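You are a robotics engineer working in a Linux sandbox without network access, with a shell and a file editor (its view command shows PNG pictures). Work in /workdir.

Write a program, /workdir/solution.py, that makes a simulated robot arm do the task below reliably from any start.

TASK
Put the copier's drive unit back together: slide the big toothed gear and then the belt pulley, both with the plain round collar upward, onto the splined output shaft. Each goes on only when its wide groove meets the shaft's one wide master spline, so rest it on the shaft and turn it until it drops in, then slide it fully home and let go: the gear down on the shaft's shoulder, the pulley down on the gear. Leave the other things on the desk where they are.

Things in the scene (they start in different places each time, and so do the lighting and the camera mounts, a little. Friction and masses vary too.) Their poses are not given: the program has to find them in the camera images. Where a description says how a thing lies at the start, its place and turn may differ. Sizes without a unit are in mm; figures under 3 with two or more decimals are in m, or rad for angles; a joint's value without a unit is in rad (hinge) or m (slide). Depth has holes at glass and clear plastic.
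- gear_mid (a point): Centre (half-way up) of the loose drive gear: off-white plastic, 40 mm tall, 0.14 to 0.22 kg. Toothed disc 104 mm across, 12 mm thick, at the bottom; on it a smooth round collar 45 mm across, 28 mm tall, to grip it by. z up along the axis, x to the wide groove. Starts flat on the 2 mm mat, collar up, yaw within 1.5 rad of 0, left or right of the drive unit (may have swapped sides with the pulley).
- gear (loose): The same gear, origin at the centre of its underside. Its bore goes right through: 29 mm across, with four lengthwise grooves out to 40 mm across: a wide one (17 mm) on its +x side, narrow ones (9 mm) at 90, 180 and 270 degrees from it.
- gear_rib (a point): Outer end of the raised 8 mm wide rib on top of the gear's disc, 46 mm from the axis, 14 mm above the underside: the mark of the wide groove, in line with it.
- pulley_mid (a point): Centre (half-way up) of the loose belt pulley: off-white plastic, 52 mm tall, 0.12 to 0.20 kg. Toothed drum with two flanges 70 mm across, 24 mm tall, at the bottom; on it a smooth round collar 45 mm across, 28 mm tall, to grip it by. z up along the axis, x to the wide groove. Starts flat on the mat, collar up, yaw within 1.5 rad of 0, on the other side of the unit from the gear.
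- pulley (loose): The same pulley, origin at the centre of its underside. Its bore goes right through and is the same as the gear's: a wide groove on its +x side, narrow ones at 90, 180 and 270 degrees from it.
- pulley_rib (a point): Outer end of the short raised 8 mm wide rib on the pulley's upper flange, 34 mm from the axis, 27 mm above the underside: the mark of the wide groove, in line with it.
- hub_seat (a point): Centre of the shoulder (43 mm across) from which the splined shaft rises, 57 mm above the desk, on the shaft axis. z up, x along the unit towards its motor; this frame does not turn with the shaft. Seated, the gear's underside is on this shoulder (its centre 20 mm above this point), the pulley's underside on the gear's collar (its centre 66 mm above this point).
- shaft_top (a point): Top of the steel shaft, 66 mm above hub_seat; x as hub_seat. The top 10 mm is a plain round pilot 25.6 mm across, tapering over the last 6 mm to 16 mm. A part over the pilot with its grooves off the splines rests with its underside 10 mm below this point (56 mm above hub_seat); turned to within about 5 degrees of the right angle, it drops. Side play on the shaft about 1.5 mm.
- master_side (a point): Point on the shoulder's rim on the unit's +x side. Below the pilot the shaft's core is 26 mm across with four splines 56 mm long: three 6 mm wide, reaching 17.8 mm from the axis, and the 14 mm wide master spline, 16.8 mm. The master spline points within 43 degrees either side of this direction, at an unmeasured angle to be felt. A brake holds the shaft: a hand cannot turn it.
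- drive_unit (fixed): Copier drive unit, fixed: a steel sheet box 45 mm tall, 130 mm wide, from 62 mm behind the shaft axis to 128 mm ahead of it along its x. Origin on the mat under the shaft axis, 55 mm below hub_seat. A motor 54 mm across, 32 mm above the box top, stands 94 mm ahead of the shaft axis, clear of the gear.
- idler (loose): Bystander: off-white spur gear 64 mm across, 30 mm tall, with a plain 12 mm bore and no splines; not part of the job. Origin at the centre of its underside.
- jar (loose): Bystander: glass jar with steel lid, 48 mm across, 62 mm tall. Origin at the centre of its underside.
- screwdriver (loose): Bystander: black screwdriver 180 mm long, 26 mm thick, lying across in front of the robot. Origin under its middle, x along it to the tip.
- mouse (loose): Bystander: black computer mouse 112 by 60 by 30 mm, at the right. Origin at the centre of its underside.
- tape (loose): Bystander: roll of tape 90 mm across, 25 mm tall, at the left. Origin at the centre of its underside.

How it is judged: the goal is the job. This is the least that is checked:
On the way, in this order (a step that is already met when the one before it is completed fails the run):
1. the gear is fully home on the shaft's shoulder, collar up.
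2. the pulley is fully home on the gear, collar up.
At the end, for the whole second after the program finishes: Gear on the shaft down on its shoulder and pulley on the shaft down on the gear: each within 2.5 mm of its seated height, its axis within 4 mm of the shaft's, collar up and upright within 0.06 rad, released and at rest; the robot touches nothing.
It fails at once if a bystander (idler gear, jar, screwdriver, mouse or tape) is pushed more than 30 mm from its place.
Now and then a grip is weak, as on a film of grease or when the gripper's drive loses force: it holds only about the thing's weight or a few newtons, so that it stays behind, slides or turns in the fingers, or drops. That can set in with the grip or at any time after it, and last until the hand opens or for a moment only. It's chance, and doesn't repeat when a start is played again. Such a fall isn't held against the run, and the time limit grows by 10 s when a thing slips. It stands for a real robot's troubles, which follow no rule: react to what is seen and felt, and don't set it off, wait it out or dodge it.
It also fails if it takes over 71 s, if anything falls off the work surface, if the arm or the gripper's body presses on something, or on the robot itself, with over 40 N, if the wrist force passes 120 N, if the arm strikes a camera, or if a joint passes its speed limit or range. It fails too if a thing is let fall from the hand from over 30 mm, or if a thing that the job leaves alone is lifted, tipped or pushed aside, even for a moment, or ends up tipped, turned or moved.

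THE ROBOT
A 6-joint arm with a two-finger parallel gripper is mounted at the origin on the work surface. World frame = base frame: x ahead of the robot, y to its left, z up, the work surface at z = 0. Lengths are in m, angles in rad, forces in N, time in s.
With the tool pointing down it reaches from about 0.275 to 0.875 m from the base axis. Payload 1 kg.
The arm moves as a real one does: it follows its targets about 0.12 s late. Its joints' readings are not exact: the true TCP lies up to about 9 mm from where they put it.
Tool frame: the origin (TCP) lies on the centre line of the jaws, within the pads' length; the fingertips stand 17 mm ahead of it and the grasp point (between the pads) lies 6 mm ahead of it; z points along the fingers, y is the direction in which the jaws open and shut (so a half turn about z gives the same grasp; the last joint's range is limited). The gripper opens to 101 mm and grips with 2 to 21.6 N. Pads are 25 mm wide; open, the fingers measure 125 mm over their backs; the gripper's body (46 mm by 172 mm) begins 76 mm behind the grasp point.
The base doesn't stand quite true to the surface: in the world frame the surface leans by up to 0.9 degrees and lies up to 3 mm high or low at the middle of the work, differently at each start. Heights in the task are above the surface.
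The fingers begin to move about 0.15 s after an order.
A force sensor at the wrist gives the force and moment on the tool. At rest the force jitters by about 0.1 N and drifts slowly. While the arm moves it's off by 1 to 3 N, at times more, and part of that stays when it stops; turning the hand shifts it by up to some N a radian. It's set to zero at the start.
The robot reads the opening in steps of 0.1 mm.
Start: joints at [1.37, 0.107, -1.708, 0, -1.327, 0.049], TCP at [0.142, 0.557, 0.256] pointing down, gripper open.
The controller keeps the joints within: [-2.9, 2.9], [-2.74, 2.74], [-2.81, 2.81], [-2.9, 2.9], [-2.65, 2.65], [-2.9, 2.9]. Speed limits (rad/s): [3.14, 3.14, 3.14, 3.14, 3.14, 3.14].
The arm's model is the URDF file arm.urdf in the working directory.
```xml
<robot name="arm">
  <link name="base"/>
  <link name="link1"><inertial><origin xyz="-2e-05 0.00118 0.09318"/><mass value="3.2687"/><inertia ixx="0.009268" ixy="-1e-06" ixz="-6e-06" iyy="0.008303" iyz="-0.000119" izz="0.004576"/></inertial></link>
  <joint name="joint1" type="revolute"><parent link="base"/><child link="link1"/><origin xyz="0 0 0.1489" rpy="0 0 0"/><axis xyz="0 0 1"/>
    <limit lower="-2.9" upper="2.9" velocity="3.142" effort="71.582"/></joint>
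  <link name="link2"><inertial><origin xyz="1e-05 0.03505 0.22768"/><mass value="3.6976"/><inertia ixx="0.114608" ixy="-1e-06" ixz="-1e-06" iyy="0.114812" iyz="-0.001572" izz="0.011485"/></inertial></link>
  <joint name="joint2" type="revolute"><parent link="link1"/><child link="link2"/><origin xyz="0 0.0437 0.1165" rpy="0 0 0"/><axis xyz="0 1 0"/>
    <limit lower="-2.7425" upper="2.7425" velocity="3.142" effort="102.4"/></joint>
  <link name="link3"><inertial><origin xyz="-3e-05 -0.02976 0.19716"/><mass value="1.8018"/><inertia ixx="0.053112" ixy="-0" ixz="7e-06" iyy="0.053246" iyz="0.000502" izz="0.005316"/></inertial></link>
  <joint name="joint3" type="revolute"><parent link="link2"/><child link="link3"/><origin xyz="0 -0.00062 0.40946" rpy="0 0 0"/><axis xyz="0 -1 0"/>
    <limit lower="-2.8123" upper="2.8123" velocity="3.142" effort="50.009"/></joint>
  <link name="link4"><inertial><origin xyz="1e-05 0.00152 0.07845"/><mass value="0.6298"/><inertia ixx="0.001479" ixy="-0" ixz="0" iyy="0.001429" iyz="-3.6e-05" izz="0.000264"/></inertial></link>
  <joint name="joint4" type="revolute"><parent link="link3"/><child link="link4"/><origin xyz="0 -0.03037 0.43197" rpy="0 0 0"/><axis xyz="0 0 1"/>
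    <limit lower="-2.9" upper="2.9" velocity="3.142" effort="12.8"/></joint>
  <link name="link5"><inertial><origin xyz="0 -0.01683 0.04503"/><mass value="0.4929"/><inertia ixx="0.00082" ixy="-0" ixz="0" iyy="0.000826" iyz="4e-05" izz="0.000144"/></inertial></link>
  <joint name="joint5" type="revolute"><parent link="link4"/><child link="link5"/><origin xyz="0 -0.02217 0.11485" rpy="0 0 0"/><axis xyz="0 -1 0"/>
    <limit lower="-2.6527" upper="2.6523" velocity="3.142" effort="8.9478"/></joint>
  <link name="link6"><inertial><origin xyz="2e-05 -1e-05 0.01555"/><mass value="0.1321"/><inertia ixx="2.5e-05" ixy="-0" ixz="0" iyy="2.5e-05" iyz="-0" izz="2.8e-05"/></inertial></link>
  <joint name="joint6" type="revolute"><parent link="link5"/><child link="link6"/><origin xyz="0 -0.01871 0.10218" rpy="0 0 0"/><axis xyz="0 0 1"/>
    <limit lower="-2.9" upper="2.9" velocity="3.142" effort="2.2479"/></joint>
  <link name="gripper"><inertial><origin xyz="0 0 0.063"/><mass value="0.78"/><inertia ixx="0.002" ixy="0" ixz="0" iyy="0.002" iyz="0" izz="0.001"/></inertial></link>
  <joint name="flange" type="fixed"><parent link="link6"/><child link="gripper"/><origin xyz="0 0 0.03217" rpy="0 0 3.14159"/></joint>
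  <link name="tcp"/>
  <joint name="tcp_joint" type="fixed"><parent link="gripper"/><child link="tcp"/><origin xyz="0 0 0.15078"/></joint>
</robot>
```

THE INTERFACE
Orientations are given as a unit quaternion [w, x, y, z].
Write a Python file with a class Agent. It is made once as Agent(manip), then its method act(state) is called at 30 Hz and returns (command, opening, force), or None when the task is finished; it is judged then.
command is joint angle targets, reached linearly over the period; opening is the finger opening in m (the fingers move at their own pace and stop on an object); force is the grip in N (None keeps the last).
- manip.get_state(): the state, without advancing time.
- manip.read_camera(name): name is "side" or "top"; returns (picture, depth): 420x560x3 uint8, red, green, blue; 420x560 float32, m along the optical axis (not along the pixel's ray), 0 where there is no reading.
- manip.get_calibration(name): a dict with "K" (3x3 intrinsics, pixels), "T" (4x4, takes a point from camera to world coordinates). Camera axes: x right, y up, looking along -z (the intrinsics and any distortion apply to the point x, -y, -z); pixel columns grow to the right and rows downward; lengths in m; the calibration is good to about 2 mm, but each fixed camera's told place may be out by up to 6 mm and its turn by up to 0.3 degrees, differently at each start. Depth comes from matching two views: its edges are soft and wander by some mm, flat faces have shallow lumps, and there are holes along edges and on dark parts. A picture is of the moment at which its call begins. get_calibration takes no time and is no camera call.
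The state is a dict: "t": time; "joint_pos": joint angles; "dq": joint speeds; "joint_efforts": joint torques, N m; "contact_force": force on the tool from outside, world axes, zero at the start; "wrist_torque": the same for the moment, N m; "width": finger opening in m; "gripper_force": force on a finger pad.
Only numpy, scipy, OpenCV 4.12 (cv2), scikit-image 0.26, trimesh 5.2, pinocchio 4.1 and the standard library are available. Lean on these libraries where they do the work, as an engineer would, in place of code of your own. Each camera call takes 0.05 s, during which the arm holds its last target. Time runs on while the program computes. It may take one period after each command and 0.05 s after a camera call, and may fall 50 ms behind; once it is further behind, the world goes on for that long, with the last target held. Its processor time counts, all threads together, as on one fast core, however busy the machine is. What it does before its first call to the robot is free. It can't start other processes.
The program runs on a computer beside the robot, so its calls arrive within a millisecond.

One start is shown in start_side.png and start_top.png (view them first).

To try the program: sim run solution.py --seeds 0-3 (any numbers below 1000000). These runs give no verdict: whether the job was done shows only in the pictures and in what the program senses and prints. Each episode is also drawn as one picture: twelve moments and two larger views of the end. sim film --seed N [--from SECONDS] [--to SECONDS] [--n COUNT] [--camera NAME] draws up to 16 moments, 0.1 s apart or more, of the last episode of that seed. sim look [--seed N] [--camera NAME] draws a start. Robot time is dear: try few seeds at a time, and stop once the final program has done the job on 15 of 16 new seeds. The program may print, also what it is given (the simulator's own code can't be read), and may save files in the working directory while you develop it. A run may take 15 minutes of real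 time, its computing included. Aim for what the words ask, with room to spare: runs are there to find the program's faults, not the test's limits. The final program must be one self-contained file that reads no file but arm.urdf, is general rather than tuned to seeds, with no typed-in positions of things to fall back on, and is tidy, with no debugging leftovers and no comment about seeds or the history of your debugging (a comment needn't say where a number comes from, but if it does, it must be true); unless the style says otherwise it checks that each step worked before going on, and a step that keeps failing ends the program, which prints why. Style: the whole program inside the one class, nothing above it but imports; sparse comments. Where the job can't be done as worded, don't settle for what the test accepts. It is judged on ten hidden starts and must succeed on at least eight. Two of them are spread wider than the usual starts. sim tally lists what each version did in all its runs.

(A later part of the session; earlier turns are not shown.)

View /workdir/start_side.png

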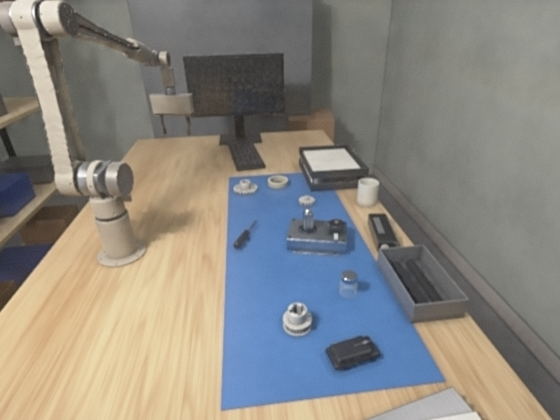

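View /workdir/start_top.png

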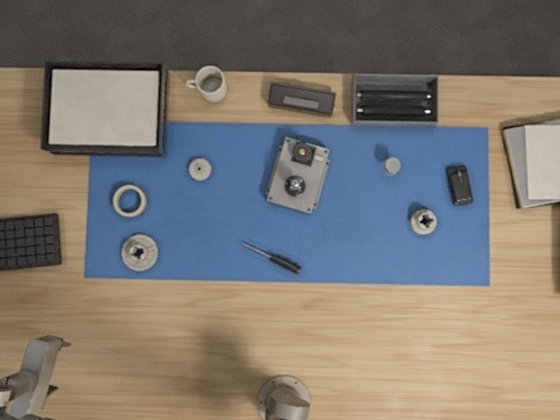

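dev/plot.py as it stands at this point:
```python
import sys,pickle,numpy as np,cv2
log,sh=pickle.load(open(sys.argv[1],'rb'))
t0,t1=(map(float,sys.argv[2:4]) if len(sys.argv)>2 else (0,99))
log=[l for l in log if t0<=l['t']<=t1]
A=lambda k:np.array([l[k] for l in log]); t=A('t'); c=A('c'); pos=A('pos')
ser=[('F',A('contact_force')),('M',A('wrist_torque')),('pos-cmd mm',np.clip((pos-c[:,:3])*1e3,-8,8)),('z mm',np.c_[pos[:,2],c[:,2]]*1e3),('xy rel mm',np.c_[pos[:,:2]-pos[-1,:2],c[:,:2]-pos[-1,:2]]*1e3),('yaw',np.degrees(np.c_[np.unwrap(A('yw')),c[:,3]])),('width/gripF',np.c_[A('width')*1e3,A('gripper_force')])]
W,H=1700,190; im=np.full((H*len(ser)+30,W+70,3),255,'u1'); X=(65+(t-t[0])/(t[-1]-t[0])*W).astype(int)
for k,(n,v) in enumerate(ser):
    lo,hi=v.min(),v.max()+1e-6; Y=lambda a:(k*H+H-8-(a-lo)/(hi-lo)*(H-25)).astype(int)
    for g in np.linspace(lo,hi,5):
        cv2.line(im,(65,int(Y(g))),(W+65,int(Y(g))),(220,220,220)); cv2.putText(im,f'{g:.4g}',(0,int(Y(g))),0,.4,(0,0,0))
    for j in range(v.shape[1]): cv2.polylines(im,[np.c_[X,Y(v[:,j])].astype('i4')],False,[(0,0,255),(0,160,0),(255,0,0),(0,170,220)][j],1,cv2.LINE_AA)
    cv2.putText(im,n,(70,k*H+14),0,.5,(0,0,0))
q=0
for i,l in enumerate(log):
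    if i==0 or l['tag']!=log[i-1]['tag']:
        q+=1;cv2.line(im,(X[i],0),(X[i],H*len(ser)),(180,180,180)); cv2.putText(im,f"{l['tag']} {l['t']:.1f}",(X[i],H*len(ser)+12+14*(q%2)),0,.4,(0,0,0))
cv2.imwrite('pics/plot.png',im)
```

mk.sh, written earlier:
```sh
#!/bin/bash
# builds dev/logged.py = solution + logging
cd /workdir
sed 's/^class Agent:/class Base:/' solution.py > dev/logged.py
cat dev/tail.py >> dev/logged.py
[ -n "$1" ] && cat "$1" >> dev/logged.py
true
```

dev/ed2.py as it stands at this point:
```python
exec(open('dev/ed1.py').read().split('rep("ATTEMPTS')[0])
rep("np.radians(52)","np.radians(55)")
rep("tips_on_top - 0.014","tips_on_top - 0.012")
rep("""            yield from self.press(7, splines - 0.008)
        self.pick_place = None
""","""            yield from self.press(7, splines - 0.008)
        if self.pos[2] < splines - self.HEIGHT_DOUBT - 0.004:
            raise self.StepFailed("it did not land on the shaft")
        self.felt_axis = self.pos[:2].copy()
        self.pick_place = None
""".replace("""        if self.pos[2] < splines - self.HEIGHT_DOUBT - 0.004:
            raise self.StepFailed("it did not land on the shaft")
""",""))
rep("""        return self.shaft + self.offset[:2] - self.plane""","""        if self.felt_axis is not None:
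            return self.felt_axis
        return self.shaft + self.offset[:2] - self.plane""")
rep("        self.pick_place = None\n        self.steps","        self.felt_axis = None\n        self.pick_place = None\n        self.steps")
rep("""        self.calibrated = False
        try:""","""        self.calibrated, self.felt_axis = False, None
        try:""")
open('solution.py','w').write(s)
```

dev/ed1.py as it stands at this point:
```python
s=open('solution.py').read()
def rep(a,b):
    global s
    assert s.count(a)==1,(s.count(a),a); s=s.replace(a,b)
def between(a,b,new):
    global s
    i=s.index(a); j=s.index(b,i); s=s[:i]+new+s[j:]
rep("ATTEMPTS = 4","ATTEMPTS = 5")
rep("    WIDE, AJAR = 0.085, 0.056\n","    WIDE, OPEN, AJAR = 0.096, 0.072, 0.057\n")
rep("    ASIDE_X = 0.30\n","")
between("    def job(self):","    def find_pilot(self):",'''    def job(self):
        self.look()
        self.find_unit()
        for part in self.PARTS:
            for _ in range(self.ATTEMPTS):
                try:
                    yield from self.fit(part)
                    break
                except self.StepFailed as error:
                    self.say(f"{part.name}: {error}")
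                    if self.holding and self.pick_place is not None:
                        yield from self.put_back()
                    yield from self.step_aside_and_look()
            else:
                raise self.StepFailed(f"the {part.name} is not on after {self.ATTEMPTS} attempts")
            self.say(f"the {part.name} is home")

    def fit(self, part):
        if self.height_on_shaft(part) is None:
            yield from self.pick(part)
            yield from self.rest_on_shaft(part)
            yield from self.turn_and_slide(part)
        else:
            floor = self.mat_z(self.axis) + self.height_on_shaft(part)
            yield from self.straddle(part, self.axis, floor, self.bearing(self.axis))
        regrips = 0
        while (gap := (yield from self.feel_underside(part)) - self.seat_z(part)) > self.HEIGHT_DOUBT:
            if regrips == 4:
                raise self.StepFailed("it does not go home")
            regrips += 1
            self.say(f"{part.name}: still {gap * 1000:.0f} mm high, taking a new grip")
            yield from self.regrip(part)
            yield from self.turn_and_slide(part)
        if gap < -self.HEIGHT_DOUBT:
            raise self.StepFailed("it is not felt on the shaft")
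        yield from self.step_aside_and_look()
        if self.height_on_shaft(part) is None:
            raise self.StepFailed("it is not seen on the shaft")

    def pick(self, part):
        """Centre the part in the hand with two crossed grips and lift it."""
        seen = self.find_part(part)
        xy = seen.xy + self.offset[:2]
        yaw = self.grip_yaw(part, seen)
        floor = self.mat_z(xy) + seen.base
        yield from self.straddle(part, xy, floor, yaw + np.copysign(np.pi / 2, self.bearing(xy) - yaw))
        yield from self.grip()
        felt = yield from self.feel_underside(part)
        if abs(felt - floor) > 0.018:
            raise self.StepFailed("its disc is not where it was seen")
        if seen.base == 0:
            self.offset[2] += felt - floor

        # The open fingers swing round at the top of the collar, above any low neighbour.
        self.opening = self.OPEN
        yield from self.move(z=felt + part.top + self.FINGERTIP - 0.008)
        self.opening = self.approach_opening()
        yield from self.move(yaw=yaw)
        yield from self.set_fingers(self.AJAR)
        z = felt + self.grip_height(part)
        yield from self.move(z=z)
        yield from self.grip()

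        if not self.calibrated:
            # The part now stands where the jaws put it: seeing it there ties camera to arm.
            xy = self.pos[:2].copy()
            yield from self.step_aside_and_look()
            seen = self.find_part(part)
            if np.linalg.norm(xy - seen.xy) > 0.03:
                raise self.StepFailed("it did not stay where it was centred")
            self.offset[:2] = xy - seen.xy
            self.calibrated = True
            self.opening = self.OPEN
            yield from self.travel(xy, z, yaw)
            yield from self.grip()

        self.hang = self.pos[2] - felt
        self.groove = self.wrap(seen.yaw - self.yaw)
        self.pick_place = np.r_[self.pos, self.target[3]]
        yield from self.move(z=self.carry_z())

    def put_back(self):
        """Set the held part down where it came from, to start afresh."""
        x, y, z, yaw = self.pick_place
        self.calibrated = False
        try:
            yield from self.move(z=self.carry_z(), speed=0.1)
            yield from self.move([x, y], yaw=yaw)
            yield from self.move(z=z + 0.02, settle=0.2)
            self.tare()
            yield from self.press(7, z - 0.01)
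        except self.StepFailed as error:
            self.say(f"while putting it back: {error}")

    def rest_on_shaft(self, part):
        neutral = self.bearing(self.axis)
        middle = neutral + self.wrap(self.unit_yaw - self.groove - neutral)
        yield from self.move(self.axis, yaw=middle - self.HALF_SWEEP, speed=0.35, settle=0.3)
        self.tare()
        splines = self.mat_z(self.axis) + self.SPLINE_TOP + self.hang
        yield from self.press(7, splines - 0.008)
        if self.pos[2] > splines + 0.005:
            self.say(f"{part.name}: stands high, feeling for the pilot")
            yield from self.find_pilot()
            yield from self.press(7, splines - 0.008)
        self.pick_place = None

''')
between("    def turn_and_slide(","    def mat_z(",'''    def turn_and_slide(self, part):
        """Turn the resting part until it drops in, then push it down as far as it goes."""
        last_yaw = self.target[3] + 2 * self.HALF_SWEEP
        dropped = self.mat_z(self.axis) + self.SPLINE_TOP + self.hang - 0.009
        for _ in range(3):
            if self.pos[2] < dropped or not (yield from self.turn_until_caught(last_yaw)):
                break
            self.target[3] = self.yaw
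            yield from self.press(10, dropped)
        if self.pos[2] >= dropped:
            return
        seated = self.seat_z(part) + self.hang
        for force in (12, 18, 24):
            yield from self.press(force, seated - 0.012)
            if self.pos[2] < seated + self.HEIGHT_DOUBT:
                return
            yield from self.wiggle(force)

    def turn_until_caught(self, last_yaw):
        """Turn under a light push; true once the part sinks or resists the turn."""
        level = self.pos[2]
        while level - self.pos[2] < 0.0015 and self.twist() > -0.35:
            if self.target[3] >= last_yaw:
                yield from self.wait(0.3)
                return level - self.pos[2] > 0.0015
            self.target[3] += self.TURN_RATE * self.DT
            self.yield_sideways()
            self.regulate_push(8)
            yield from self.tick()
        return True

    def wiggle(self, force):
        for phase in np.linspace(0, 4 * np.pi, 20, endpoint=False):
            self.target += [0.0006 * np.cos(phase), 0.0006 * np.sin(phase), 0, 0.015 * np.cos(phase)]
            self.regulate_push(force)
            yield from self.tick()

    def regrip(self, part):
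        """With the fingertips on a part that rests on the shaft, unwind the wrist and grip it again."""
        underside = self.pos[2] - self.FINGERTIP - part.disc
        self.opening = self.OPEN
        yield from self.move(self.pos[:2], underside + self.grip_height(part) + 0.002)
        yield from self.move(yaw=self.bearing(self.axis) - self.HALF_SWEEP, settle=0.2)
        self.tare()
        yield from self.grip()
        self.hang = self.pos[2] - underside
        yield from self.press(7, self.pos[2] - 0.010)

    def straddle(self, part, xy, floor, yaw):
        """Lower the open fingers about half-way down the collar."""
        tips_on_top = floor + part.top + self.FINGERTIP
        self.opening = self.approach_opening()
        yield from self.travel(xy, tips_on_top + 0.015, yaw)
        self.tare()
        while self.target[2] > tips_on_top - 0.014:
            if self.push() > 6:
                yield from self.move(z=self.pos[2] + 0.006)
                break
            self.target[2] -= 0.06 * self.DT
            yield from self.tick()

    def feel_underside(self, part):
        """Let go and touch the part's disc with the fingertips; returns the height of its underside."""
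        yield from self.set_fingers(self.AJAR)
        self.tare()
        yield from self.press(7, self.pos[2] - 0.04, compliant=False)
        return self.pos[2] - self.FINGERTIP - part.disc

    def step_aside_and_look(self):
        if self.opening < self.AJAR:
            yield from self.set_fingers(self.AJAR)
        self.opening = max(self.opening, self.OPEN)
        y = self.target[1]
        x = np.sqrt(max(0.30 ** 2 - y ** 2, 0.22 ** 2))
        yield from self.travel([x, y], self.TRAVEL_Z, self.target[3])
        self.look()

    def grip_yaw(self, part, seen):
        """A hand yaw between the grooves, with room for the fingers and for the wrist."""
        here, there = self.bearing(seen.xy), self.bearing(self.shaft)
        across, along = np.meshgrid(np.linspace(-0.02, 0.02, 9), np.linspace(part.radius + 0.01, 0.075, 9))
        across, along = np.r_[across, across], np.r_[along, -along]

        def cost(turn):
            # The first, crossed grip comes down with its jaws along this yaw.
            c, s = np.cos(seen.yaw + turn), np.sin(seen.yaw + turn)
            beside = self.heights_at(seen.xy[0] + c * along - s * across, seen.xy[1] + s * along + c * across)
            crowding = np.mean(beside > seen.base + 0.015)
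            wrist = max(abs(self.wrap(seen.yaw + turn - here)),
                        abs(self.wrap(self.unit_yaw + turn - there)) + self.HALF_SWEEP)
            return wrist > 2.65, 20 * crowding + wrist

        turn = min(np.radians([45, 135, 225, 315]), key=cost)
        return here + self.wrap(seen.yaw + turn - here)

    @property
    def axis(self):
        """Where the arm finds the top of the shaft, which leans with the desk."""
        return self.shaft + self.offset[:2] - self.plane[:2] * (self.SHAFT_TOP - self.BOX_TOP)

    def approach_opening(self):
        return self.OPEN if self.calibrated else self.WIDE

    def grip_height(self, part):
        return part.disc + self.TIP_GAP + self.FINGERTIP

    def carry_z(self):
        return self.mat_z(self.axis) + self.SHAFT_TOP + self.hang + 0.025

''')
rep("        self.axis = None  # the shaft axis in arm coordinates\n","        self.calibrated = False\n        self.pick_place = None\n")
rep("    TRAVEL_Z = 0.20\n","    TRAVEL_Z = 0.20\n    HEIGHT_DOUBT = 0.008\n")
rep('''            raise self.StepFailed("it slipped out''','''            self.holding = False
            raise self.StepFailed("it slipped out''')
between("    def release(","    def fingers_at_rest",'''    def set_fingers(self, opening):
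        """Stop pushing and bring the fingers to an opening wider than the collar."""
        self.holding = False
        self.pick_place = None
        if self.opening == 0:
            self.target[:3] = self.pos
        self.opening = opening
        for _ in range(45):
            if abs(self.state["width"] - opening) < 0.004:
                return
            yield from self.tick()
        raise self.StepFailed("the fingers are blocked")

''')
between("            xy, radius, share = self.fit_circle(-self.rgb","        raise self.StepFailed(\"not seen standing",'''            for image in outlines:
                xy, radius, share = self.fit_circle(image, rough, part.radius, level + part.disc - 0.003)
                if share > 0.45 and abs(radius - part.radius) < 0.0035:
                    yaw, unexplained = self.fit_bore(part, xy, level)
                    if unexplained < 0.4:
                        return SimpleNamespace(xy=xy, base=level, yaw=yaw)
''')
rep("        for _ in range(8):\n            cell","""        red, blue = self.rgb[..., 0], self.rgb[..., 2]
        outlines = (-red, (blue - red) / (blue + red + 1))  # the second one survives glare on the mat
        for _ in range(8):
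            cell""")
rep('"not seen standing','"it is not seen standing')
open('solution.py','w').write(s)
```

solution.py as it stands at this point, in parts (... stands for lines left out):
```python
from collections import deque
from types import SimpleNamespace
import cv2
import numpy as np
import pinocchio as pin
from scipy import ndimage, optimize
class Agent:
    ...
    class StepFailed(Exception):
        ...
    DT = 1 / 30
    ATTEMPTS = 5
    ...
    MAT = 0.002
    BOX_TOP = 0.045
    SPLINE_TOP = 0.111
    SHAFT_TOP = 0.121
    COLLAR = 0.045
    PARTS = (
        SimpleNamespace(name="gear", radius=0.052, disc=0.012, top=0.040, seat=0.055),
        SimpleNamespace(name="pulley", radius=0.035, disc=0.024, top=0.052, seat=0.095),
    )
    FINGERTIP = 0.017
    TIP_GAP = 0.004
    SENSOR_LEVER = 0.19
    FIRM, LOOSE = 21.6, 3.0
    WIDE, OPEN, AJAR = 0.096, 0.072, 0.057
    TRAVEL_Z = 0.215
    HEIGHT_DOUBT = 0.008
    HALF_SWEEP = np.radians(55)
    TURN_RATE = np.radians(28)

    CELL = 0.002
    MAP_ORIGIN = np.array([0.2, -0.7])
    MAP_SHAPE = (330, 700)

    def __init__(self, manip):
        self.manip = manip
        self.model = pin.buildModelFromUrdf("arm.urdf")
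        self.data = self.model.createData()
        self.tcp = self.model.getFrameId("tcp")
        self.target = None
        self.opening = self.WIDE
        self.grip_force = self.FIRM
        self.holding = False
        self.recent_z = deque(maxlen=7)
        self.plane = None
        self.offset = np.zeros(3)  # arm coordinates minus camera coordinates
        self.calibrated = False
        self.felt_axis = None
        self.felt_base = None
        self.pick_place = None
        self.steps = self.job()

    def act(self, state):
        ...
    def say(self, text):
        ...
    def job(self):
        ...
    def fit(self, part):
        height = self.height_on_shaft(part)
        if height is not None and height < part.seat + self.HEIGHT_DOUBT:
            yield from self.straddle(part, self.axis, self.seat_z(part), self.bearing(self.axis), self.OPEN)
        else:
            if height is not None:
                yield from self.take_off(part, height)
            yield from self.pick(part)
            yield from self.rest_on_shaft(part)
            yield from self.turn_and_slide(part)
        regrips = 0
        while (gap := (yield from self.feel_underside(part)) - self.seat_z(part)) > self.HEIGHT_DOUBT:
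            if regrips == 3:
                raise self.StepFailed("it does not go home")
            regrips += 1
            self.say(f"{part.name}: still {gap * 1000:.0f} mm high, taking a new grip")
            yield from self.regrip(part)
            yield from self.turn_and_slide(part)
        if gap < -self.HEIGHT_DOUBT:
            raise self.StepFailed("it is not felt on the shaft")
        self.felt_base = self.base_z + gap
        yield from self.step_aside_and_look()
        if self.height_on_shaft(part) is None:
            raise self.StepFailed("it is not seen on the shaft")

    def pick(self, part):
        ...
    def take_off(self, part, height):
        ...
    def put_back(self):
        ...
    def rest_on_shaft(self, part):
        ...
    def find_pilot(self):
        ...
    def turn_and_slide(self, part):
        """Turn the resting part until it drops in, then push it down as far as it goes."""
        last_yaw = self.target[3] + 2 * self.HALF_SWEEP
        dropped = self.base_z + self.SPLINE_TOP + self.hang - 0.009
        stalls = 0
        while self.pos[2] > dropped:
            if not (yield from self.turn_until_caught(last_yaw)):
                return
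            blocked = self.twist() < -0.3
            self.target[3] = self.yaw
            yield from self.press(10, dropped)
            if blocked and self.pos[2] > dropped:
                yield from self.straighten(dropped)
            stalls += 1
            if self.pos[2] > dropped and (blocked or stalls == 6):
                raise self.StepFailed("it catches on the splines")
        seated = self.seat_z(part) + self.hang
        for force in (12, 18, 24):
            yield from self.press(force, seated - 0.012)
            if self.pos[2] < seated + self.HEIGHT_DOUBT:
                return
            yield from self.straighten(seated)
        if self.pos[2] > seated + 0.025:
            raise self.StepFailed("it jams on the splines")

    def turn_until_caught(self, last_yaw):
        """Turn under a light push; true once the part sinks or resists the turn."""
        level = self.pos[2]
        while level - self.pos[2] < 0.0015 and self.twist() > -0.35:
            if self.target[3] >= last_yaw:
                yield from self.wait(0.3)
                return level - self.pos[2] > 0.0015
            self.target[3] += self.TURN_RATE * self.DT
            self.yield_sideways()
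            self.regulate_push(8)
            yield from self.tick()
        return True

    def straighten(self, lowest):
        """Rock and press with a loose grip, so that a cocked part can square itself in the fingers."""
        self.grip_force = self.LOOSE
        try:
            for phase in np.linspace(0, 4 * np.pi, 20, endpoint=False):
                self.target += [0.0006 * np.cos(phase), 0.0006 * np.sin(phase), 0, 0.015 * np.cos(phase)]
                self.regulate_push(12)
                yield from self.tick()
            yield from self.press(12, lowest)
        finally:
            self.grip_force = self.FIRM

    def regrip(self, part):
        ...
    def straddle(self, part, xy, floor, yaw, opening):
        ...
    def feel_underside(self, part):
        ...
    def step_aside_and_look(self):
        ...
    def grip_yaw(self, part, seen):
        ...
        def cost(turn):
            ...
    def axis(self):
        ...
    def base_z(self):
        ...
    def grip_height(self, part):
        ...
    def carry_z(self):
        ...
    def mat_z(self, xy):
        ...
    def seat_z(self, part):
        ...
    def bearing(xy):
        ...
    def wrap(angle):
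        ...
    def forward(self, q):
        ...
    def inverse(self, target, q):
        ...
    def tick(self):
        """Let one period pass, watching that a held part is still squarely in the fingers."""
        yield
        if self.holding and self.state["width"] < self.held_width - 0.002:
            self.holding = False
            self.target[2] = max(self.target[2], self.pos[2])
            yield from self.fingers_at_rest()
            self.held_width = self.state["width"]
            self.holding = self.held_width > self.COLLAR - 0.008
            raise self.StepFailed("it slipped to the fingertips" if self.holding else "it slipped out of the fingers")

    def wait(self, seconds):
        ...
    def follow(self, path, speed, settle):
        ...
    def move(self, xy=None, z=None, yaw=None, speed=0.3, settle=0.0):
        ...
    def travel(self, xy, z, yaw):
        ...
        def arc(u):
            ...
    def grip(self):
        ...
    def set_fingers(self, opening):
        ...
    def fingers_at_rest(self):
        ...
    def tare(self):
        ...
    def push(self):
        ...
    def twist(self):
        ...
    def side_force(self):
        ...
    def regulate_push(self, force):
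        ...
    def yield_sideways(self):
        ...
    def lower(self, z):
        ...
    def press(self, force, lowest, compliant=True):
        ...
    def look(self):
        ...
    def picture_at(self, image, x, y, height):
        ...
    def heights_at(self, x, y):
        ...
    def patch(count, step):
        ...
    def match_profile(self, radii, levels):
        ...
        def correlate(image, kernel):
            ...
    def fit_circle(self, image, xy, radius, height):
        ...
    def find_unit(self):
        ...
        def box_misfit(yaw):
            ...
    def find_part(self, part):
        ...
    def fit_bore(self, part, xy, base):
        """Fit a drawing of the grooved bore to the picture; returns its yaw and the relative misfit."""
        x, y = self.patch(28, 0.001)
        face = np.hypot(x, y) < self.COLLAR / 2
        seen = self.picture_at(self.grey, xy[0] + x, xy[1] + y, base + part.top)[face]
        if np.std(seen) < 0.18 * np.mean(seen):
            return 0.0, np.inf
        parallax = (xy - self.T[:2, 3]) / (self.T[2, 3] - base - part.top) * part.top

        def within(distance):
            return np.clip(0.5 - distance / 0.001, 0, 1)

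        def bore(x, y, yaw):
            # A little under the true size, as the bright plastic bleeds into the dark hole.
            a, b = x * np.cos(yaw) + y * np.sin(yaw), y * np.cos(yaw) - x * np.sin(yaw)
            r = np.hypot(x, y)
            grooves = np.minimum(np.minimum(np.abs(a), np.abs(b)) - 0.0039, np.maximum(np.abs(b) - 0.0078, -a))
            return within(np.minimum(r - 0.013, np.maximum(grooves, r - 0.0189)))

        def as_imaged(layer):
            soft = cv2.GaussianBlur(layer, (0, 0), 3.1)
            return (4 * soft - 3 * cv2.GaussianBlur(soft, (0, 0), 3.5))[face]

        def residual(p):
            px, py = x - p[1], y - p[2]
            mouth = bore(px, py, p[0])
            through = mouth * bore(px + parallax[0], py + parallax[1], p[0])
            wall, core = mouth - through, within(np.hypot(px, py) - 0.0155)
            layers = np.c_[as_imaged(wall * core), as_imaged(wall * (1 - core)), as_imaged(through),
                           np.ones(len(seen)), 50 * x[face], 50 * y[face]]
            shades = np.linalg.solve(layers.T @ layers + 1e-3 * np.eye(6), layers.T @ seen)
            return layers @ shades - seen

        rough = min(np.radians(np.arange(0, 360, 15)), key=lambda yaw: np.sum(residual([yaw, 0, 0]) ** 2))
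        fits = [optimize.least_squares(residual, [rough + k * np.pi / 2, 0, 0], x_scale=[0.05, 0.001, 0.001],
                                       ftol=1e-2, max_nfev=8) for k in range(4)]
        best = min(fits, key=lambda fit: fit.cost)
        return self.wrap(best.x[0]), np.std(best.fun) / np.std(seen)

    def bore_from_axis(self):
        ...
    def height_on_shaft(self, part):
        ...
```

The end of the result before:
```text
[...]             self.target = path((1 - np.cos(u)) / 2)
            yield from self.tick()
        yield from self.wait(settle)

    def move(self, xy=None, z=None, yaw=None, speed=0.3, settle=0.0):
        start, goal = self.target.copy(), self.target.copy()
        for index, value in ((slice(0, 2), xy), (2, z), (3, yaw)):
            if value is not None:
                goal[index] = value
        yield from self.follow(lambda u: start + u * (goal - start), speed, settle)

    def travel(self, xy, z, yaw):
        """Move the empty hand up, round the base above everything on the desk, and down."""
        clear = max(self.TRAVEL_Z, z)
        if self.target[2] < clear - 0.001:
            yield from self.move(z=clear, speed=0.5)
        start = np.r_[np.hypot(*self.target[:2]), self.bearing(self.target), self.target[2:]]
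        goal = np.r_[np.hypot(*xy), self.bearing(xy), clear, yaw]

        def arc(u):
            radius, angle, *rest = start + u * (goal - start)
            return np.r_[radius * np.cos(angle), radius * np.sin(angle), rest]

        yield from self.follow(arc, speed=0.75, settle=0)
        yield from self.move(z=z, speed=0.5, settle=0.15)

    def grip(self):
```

```bash
cd /workdir; python3 - <<'E'
exec(open('dev/ed1.py').read().split('rep("ATTEMPTS')[0])
rep("0.18 * np.mean(seen)","0.22 * np.mean(seen)")
rep("        self.pick_place = None\n        self.steps","""        self.pick_place = None
        self.hang = 0.0  # from the TCP down to the held part's underside
        self.groove = 0.0  # yaw of the held part's wide groove in the hand
        self.steps""")
rep("        self.holding = False\n        self.recent_z","        self.holding = False\n        self.held_width = 0.0\n        self.recent_z")
rep("""        self.felt_base = self.base_z + gap
""","""        self.say(f"{part.name}: felt {gap * 1000:+.1f} mm from its expected seat")
        self.felt_base = self.base_z + gap
""")
open('solution.py','w').write(s)
E
sim run solution.py --seeds 100-107
```

```text
seed 100: ran (40.73 s, 0.26 s of it while the program computed)
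  peaks (forces smoothed over 0.04 s; joint_speed as a share of its limit): {'wrist_N': 12.05, 'joint_speed': 0.7}
  printed:
     21.5 s  gear: felt -1.4 mm from its expected seat
     23.3 s  the gear is home
     37.5 s  pulley: felt +0.2 mm from its expected seat
     39.3 s  the pulley is home
seed 101: ran (37.55 s, 0.42 s of it while the program computed)
  peaks (forces smoothed over 0.04 s; joint_speed as a share of its limit): {'wrist_N': 13.35, 'joint_speed': 0.71}
  printed:
     19.8 s  gear: felt +0.5 mm from its expected seat
     21.6 s  the gear is home
     34.5 s  pulley: felt -0.0 mm from its expected seat
     36.1 s  the pulley is home
seed 102: ran (42.29 s, 0.33 s of it while the program computed)
  peaks (forces smoothed over 0.04 s; joint_speed as a share of its limit): {'wrist_N': 11.73, 'joint_speed': 0.7}
  printed:
     22.3 s  gear: felt -1.1 mm from its expected seat
     24.3 s  the gear is home
     39.0 s  pulley: felt -0.1 mm from its expected seat
     40.8 s  the pulley is home
seed 103: ran (61.06 s, 0.49 s of it while the program computed)
  peaks (forces smoothed over 0.04 s; joint_speed as a share of its limit): {'wrist_N': 14.63, 'joint_speed': 0.71}
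  printed:
     12.1 s  gear: it slipped out of the fingers
     31.5 s  gear: felt +1.1 mm from its expected seat
     33.2 s  the gear is home
     40.6 s  pulley: it slipped out of the fingers
     58.0 s  pulley: felt +0.1 mm from its expected seat
     59.6 s  the pulley is home
seed 104: ran (63.66 s, 0.47 s of it while the program computed)
  peaks (forces smoothed over 0.04 s; joint_speed as a share of its limit): {'wrist_N': 12.67, 'joint_speed': 0.71}
  printed:
     18.7 s  gear: it catches on the splines
     43.8 s  gear: felt -0.1 mm from its expected seat
     45.6 s  the gear is home
     60.5 s  pulley: felt +0.1 mm from its expected seat
     62.2 s  the pulley is home
seed 105: ran (39.9 s, 0.4 s of it while the program computed)
  peaks (forces smoothed over 0.04 s; joint_speed as a share of its limit): {'wrist_N': 11.54, 'joint_speed': 0.7}
  printed:
     20.5 s  gear: felt -1.4 mm from its expected seat
     22.5 s  the gear is home
     36.6 s  pulley: felt +0.1 mm from its expected seat
     38.5 s  the pulley is home
seed 106: ran (37.78 s, 0.38 s of it while the program computed)
  peaks (forces smoothed over 0.04 s; joint_speed as a share of its limit): {'wrist_N': 12.13, 'joint_speed': 0.7}
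  printed:
     19.6 s  gear: felt -0.3 mm from its expected seat
     21.4 s  the gear is home
     34.6 s  pulley: felt +0.2 mm from its expected seat
     36.3 s  the pulley is home
seed 107: ran (38.83 s, 0.36 s of it while the program computed)
  peaks (forces smoothed over 0.04 s; joint_speed as a share of its limit): {'wrist_N': 12.31, 'joint_speed': 0.71}
  printed:
     20.7 s  gear: felt +1.6 mm from its expected seat
     22.5 s  the gear is home
     35.6 s  pulley: felt +0.2 mm from its expected seat
     37.4 s  the pulley is home
seed 100 drawn, picture: /workdir/pics/film_35_100.png
seed 101 drawn, picture: /workdir/pics/film_35_101.png
seed 102 drawn, picture: /workdir/pics/film_35_102.png
seed 103 drawn, picture: /workdir/pics/film_35_103.png
seed 104 drawn, picture: /workdir/pics/film_35_104.png
seed 105 drawn, picture: /workdir/pics/film_35_105.png
seed 106 drawn, picture: /workdir/pics/film_35_106.png
seed 107 drawn, picture: /workdir/pics/film_35_107.png
8 run
```

```bash
cd /workdir; sim film --seed 104 --from 12.5 --to 21 --n 12 --camera side; cp pics/film_35_104.png pics/keep104.png; dev/mk.sh; sim run dev/logged.py --seeds 104
```

View /workdir/pics/film_35_103.png

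```text
picture: /workdir/pics/part_5_104.png
seed 104: ran (41.96 s, 0.36 s of it while the program computed)
  peaks (forces smoothed over 0.04 s; joint_speed as a share of its limit): {'wrist_N': 13.58, 'joint_speed': 0.71}
  printed:
      0.0 s  seen gear [0.4779 0.4177] 0 -13.4 | shaft [ 0.5569 -0.0211] -20
      4.4 s  felt 3.3
      9.1 s  seen gear [0.4668 0.423 ] 0 -10.5 | shaft [ 0.5569 -0.0211] -20
     16.2 s  rest: off [ 0.0116 -0.0049  0.0033] dxy [-1.7023 -0.3048] dz -0.0 hang 0.0344
     21.1 s  slid: dxy [-0.2365 -3.2203] dz 0.1 angle 26.8
     21.9 s  felt 55.1
     21.9 s  gear: felt +0.1 mm from its expected seat
     23.8 s  on shaft -0.0017 lean [-0.0146  0.0143]
     23.8 s  the gear is home
     23.8 s  seen pulley [ 0.4667 -0.1715] 0 21.2 | shaft [ 0.5569 -0.0211] -20
     27.9 s  felt -0.7
     34.2 s  rest: off [ 0.0116 -0.0049  0.0026] dxy [ 1.047  -0.3477] dz 0.5 hang 0.0451
     38.0 s  slid: dxy [-1.7556 -0.4906] dz 0.1 angle 25.8
     38.8 s  felt 95.9
     38.8 s  pulley: felt +0.1 mm from its expected seat
     40.5 s  on shaft -0.0015 lean [0.0085 0.0026]
     40.5 s  the pulley is home
    saved data/r557_-21.pkl
seed 104 drawn, picture: /workdir/pics/film_36_104.png
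1 run
```

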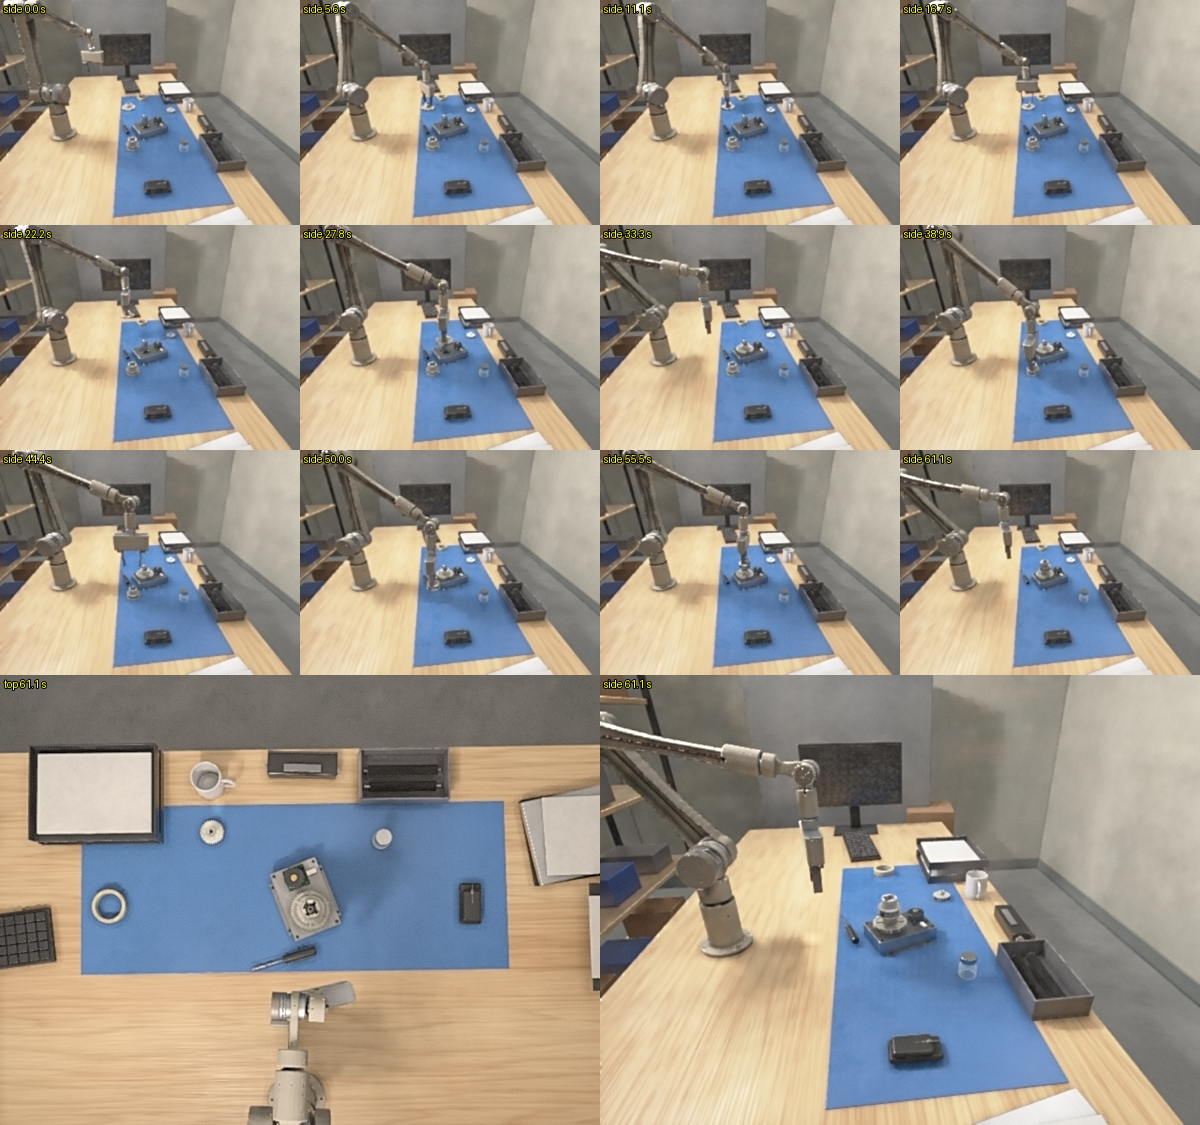

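```bash
cd /workdir; python3 dev/plot.py data/r557_-21.pkl 14.5 22
```

View /workdir/pics/plot.png

View /workdir/pics/part_5_104.png

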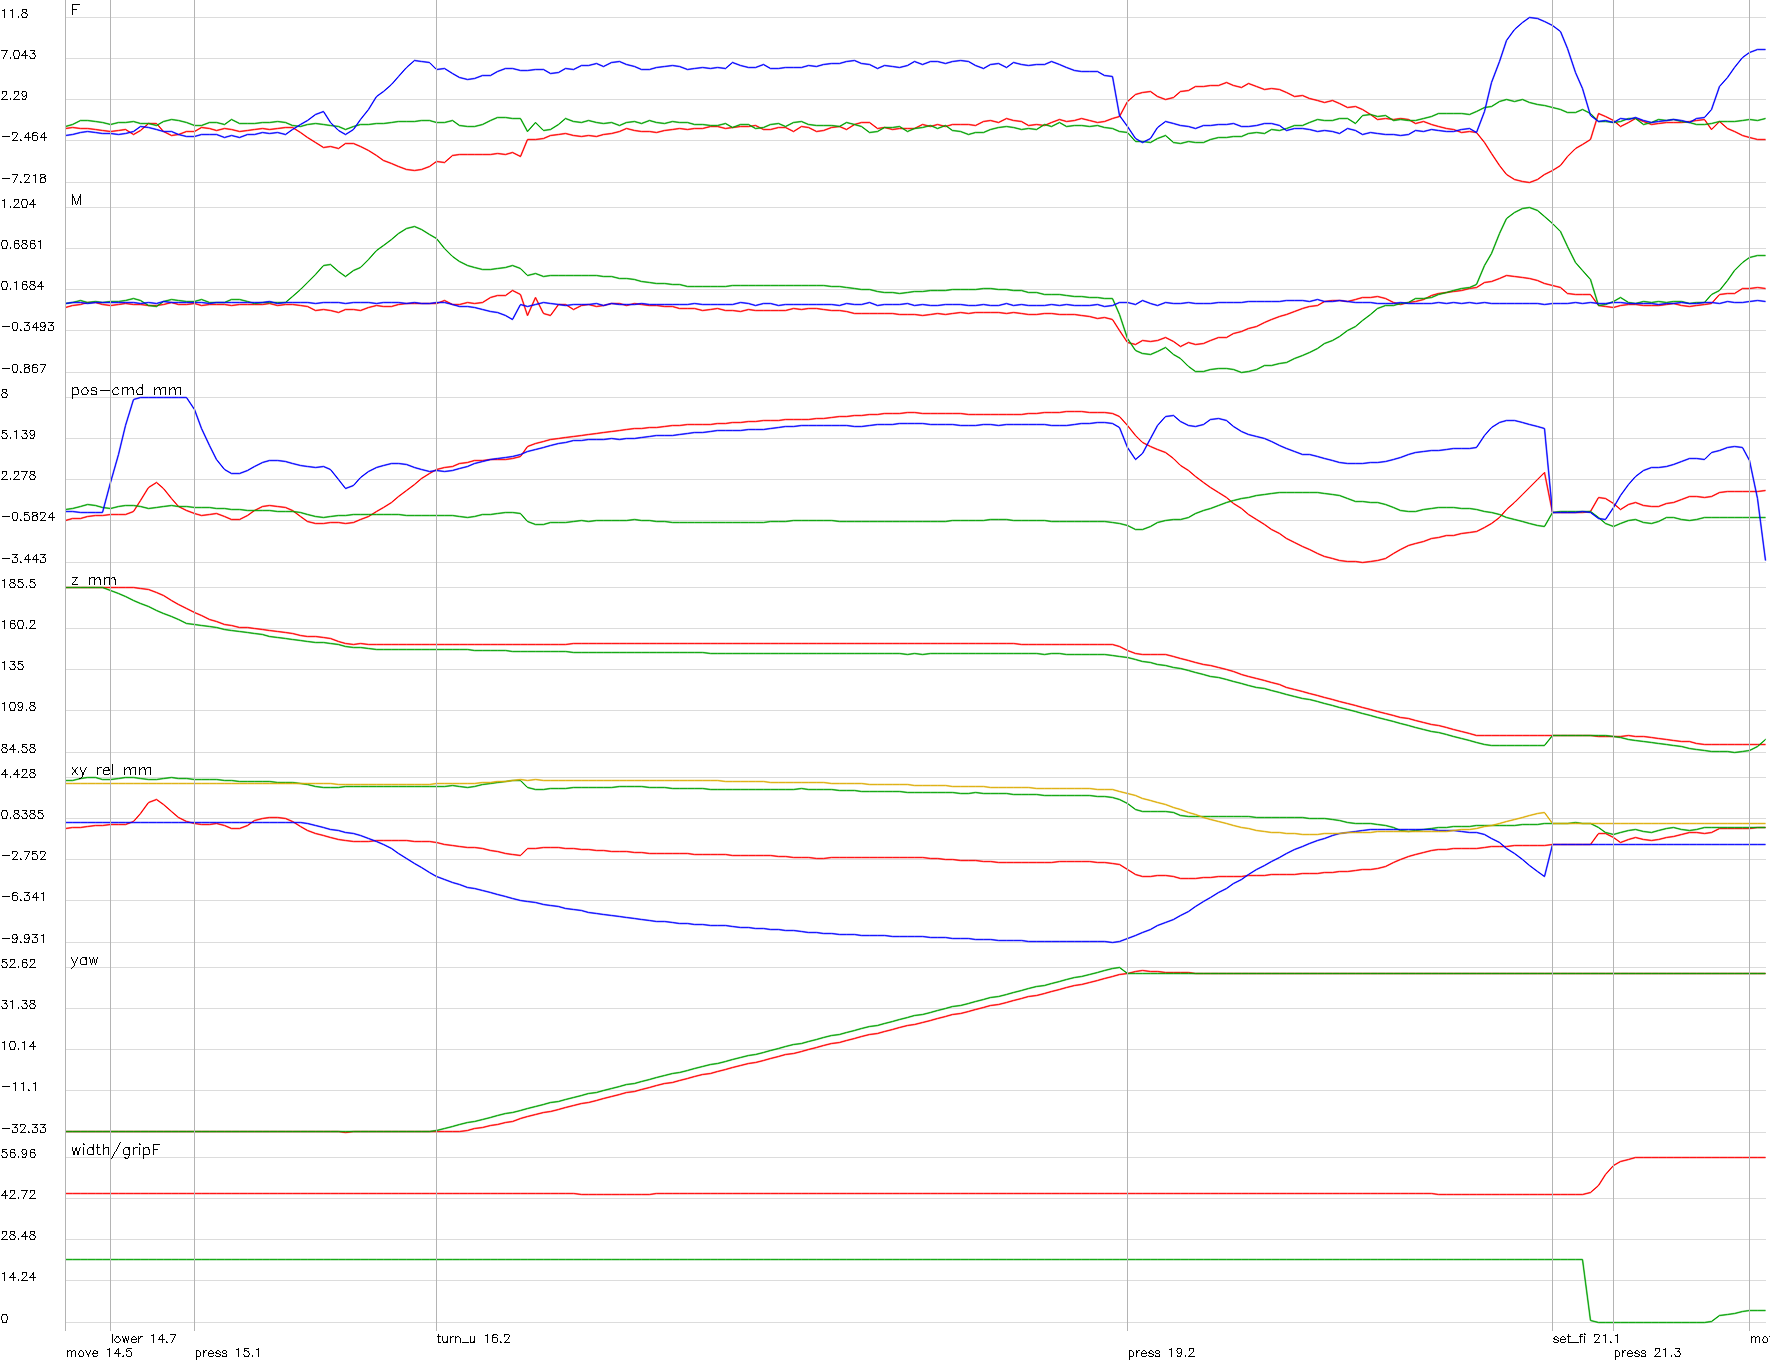

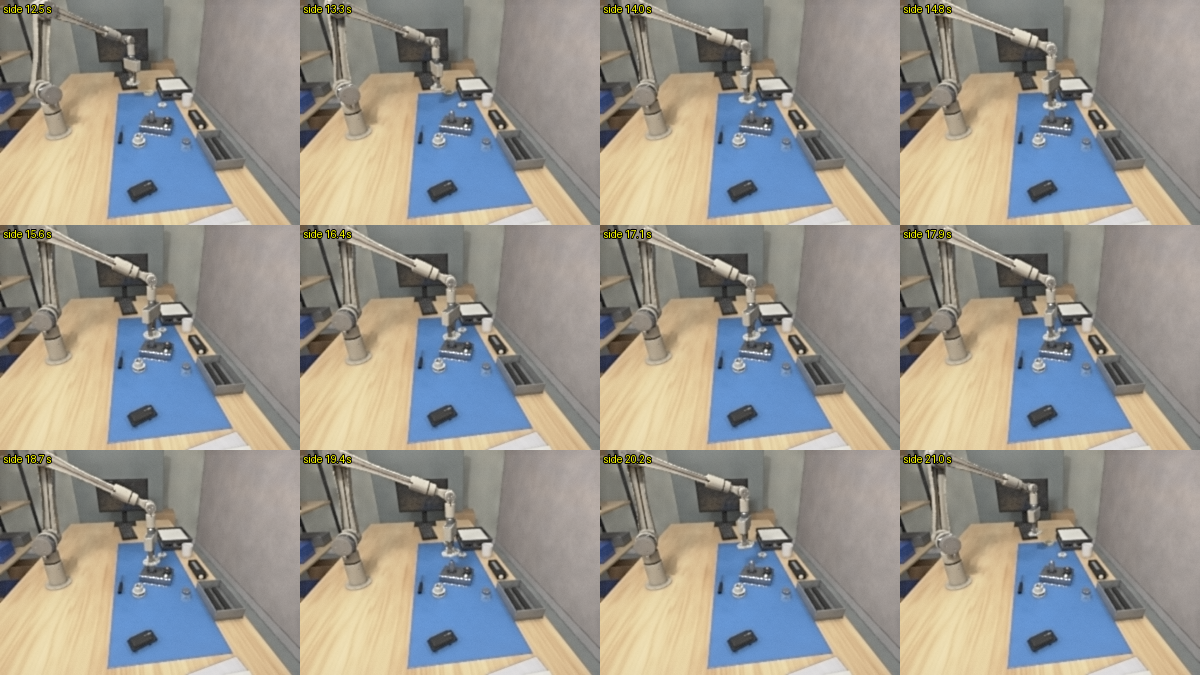

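```bash
cd /workdir; python3 - <<'E'
exec(open('dev/ed1.py').read().split('rep("ATTEMPTS')[0])
rep("    TURN_RATE = np.radians(28)\n","    TURN_RATE = np.radians(28)\n    TWIST_LIMIT = 0.35\n")
between("        stalls = 0\n","        seated = self.seat_z",'''        level, stalls = self.pos[2], 0
        while self.pos[2] > dropped:
            if stalls == 6:
                raise self.StepFailed("it keeps catching on the splines")
            stalls += 1
            if not (yield from self.turn_until_caught(last_yaw)):
                return
            blocked = self.twist() < -self.TWIST_LIMIT
            self.target[3] = self.yaw
            yield from self.press(10, dropped)
            if blocked and self.pos[2] > level - 0.002:
                self.say(f"{part.name}: snagged on a spline, easing it over")
                yield from self.ease_over(dropped)
            elif blocked and self.pos[2] > dropped:
                yield from self.straighten(dropped)
                if self.pos[2] > dropped:
                    raise self.StepFailed("it is cocked on the splines")
''')
rep("self.twist() > -0.35","self.twist() >= -self.TWIST_LIMIT")
rep("    def straighten(",'''    def ease_over(self, lowest):
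        """Lift the part a little, turn it past the edge that caught it, and rest it again."""
        self.target[:3] = self.pos
        yield from self.move(z=self.pos[2] + 0.003, settle=0.15)
        yield from self.move(yaw=self.yaw + np.radians(6))
        yield from self.press(7, lowest)

    def straighten(''')
open('solution.py','w').write(s)
E
cat > dev/inj7.py <<'E'
Agent.TWIST_LIMIT=0.13
E
dev/mk.sh dev/inj7.py; sim run dev/logged.py --seeds 104; python3 dev/plot.py data/r557_-21.pkl 14.5 24
```

View /workdir/pics/plot.png

```text
seed 104: ran (43.37 s, 0.4 s of it while the program computed)
  peaks (forces smoothed over 0.04 s; joint_speed as a share of its limit): {'wrist_N': 13.45, 'joint_speed': 0.71}
  printed:
      0.0 s  seen gear [0.4779 0.4177] 0 -13.4 | shaft [ 0.5569 -0.0211] -20
      4.4 s  felt 3.4
      9.1 s  seen gear [0.4663 0.4229] 0 -10.3 | shaft [ 0.5569 -0.0211] -20
     16.2 s  rest: off [ 0.0121 -0.0047  0.0033] dxy [-1.9307 -0.6927] dz -0.2 hang 0.0344
     16.8 s  gear: snagged on a spline, easing it over
     22.5 s  slid: dxy [-0.146  -2.4842] dz 0.1 angle 26.5
     23.4 s  felt 55.1
     23.4 s  gear: felt +0.0 mm from its expected seat
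     25.2 s  on shaft -0.0014 lean [-0.0167  0.0103]
     25.2 s  the gear is home
     25.2 s  seen pulley [ 0.4666 -0.1715] 0 21.2 | shaft [ 0.5569 -0.0211] -20
     29.4 s  felt -0.7
     35.6 s  rest: off [ 0.0121 -0.0047  0.0026] dxy [ 0.863  -0.1675] dz 0.5 hang 0.0451
     39.4 s  slid: dxy [-2.2203 -0.5417] dz 0.1 angle 25.8
     40.2 s  felt 95.9
     40.2 s  pulley: felt +0.1 mm from its expected seat
     41.9 s  on shaft -0.0005 lean [0.0074 0.0026]
     41.9 s  the pulley is home
    saved data/r557_-21.pkl
seed 104 drawn, picture: /workdir/pics/film_37_104.png
1 run
```

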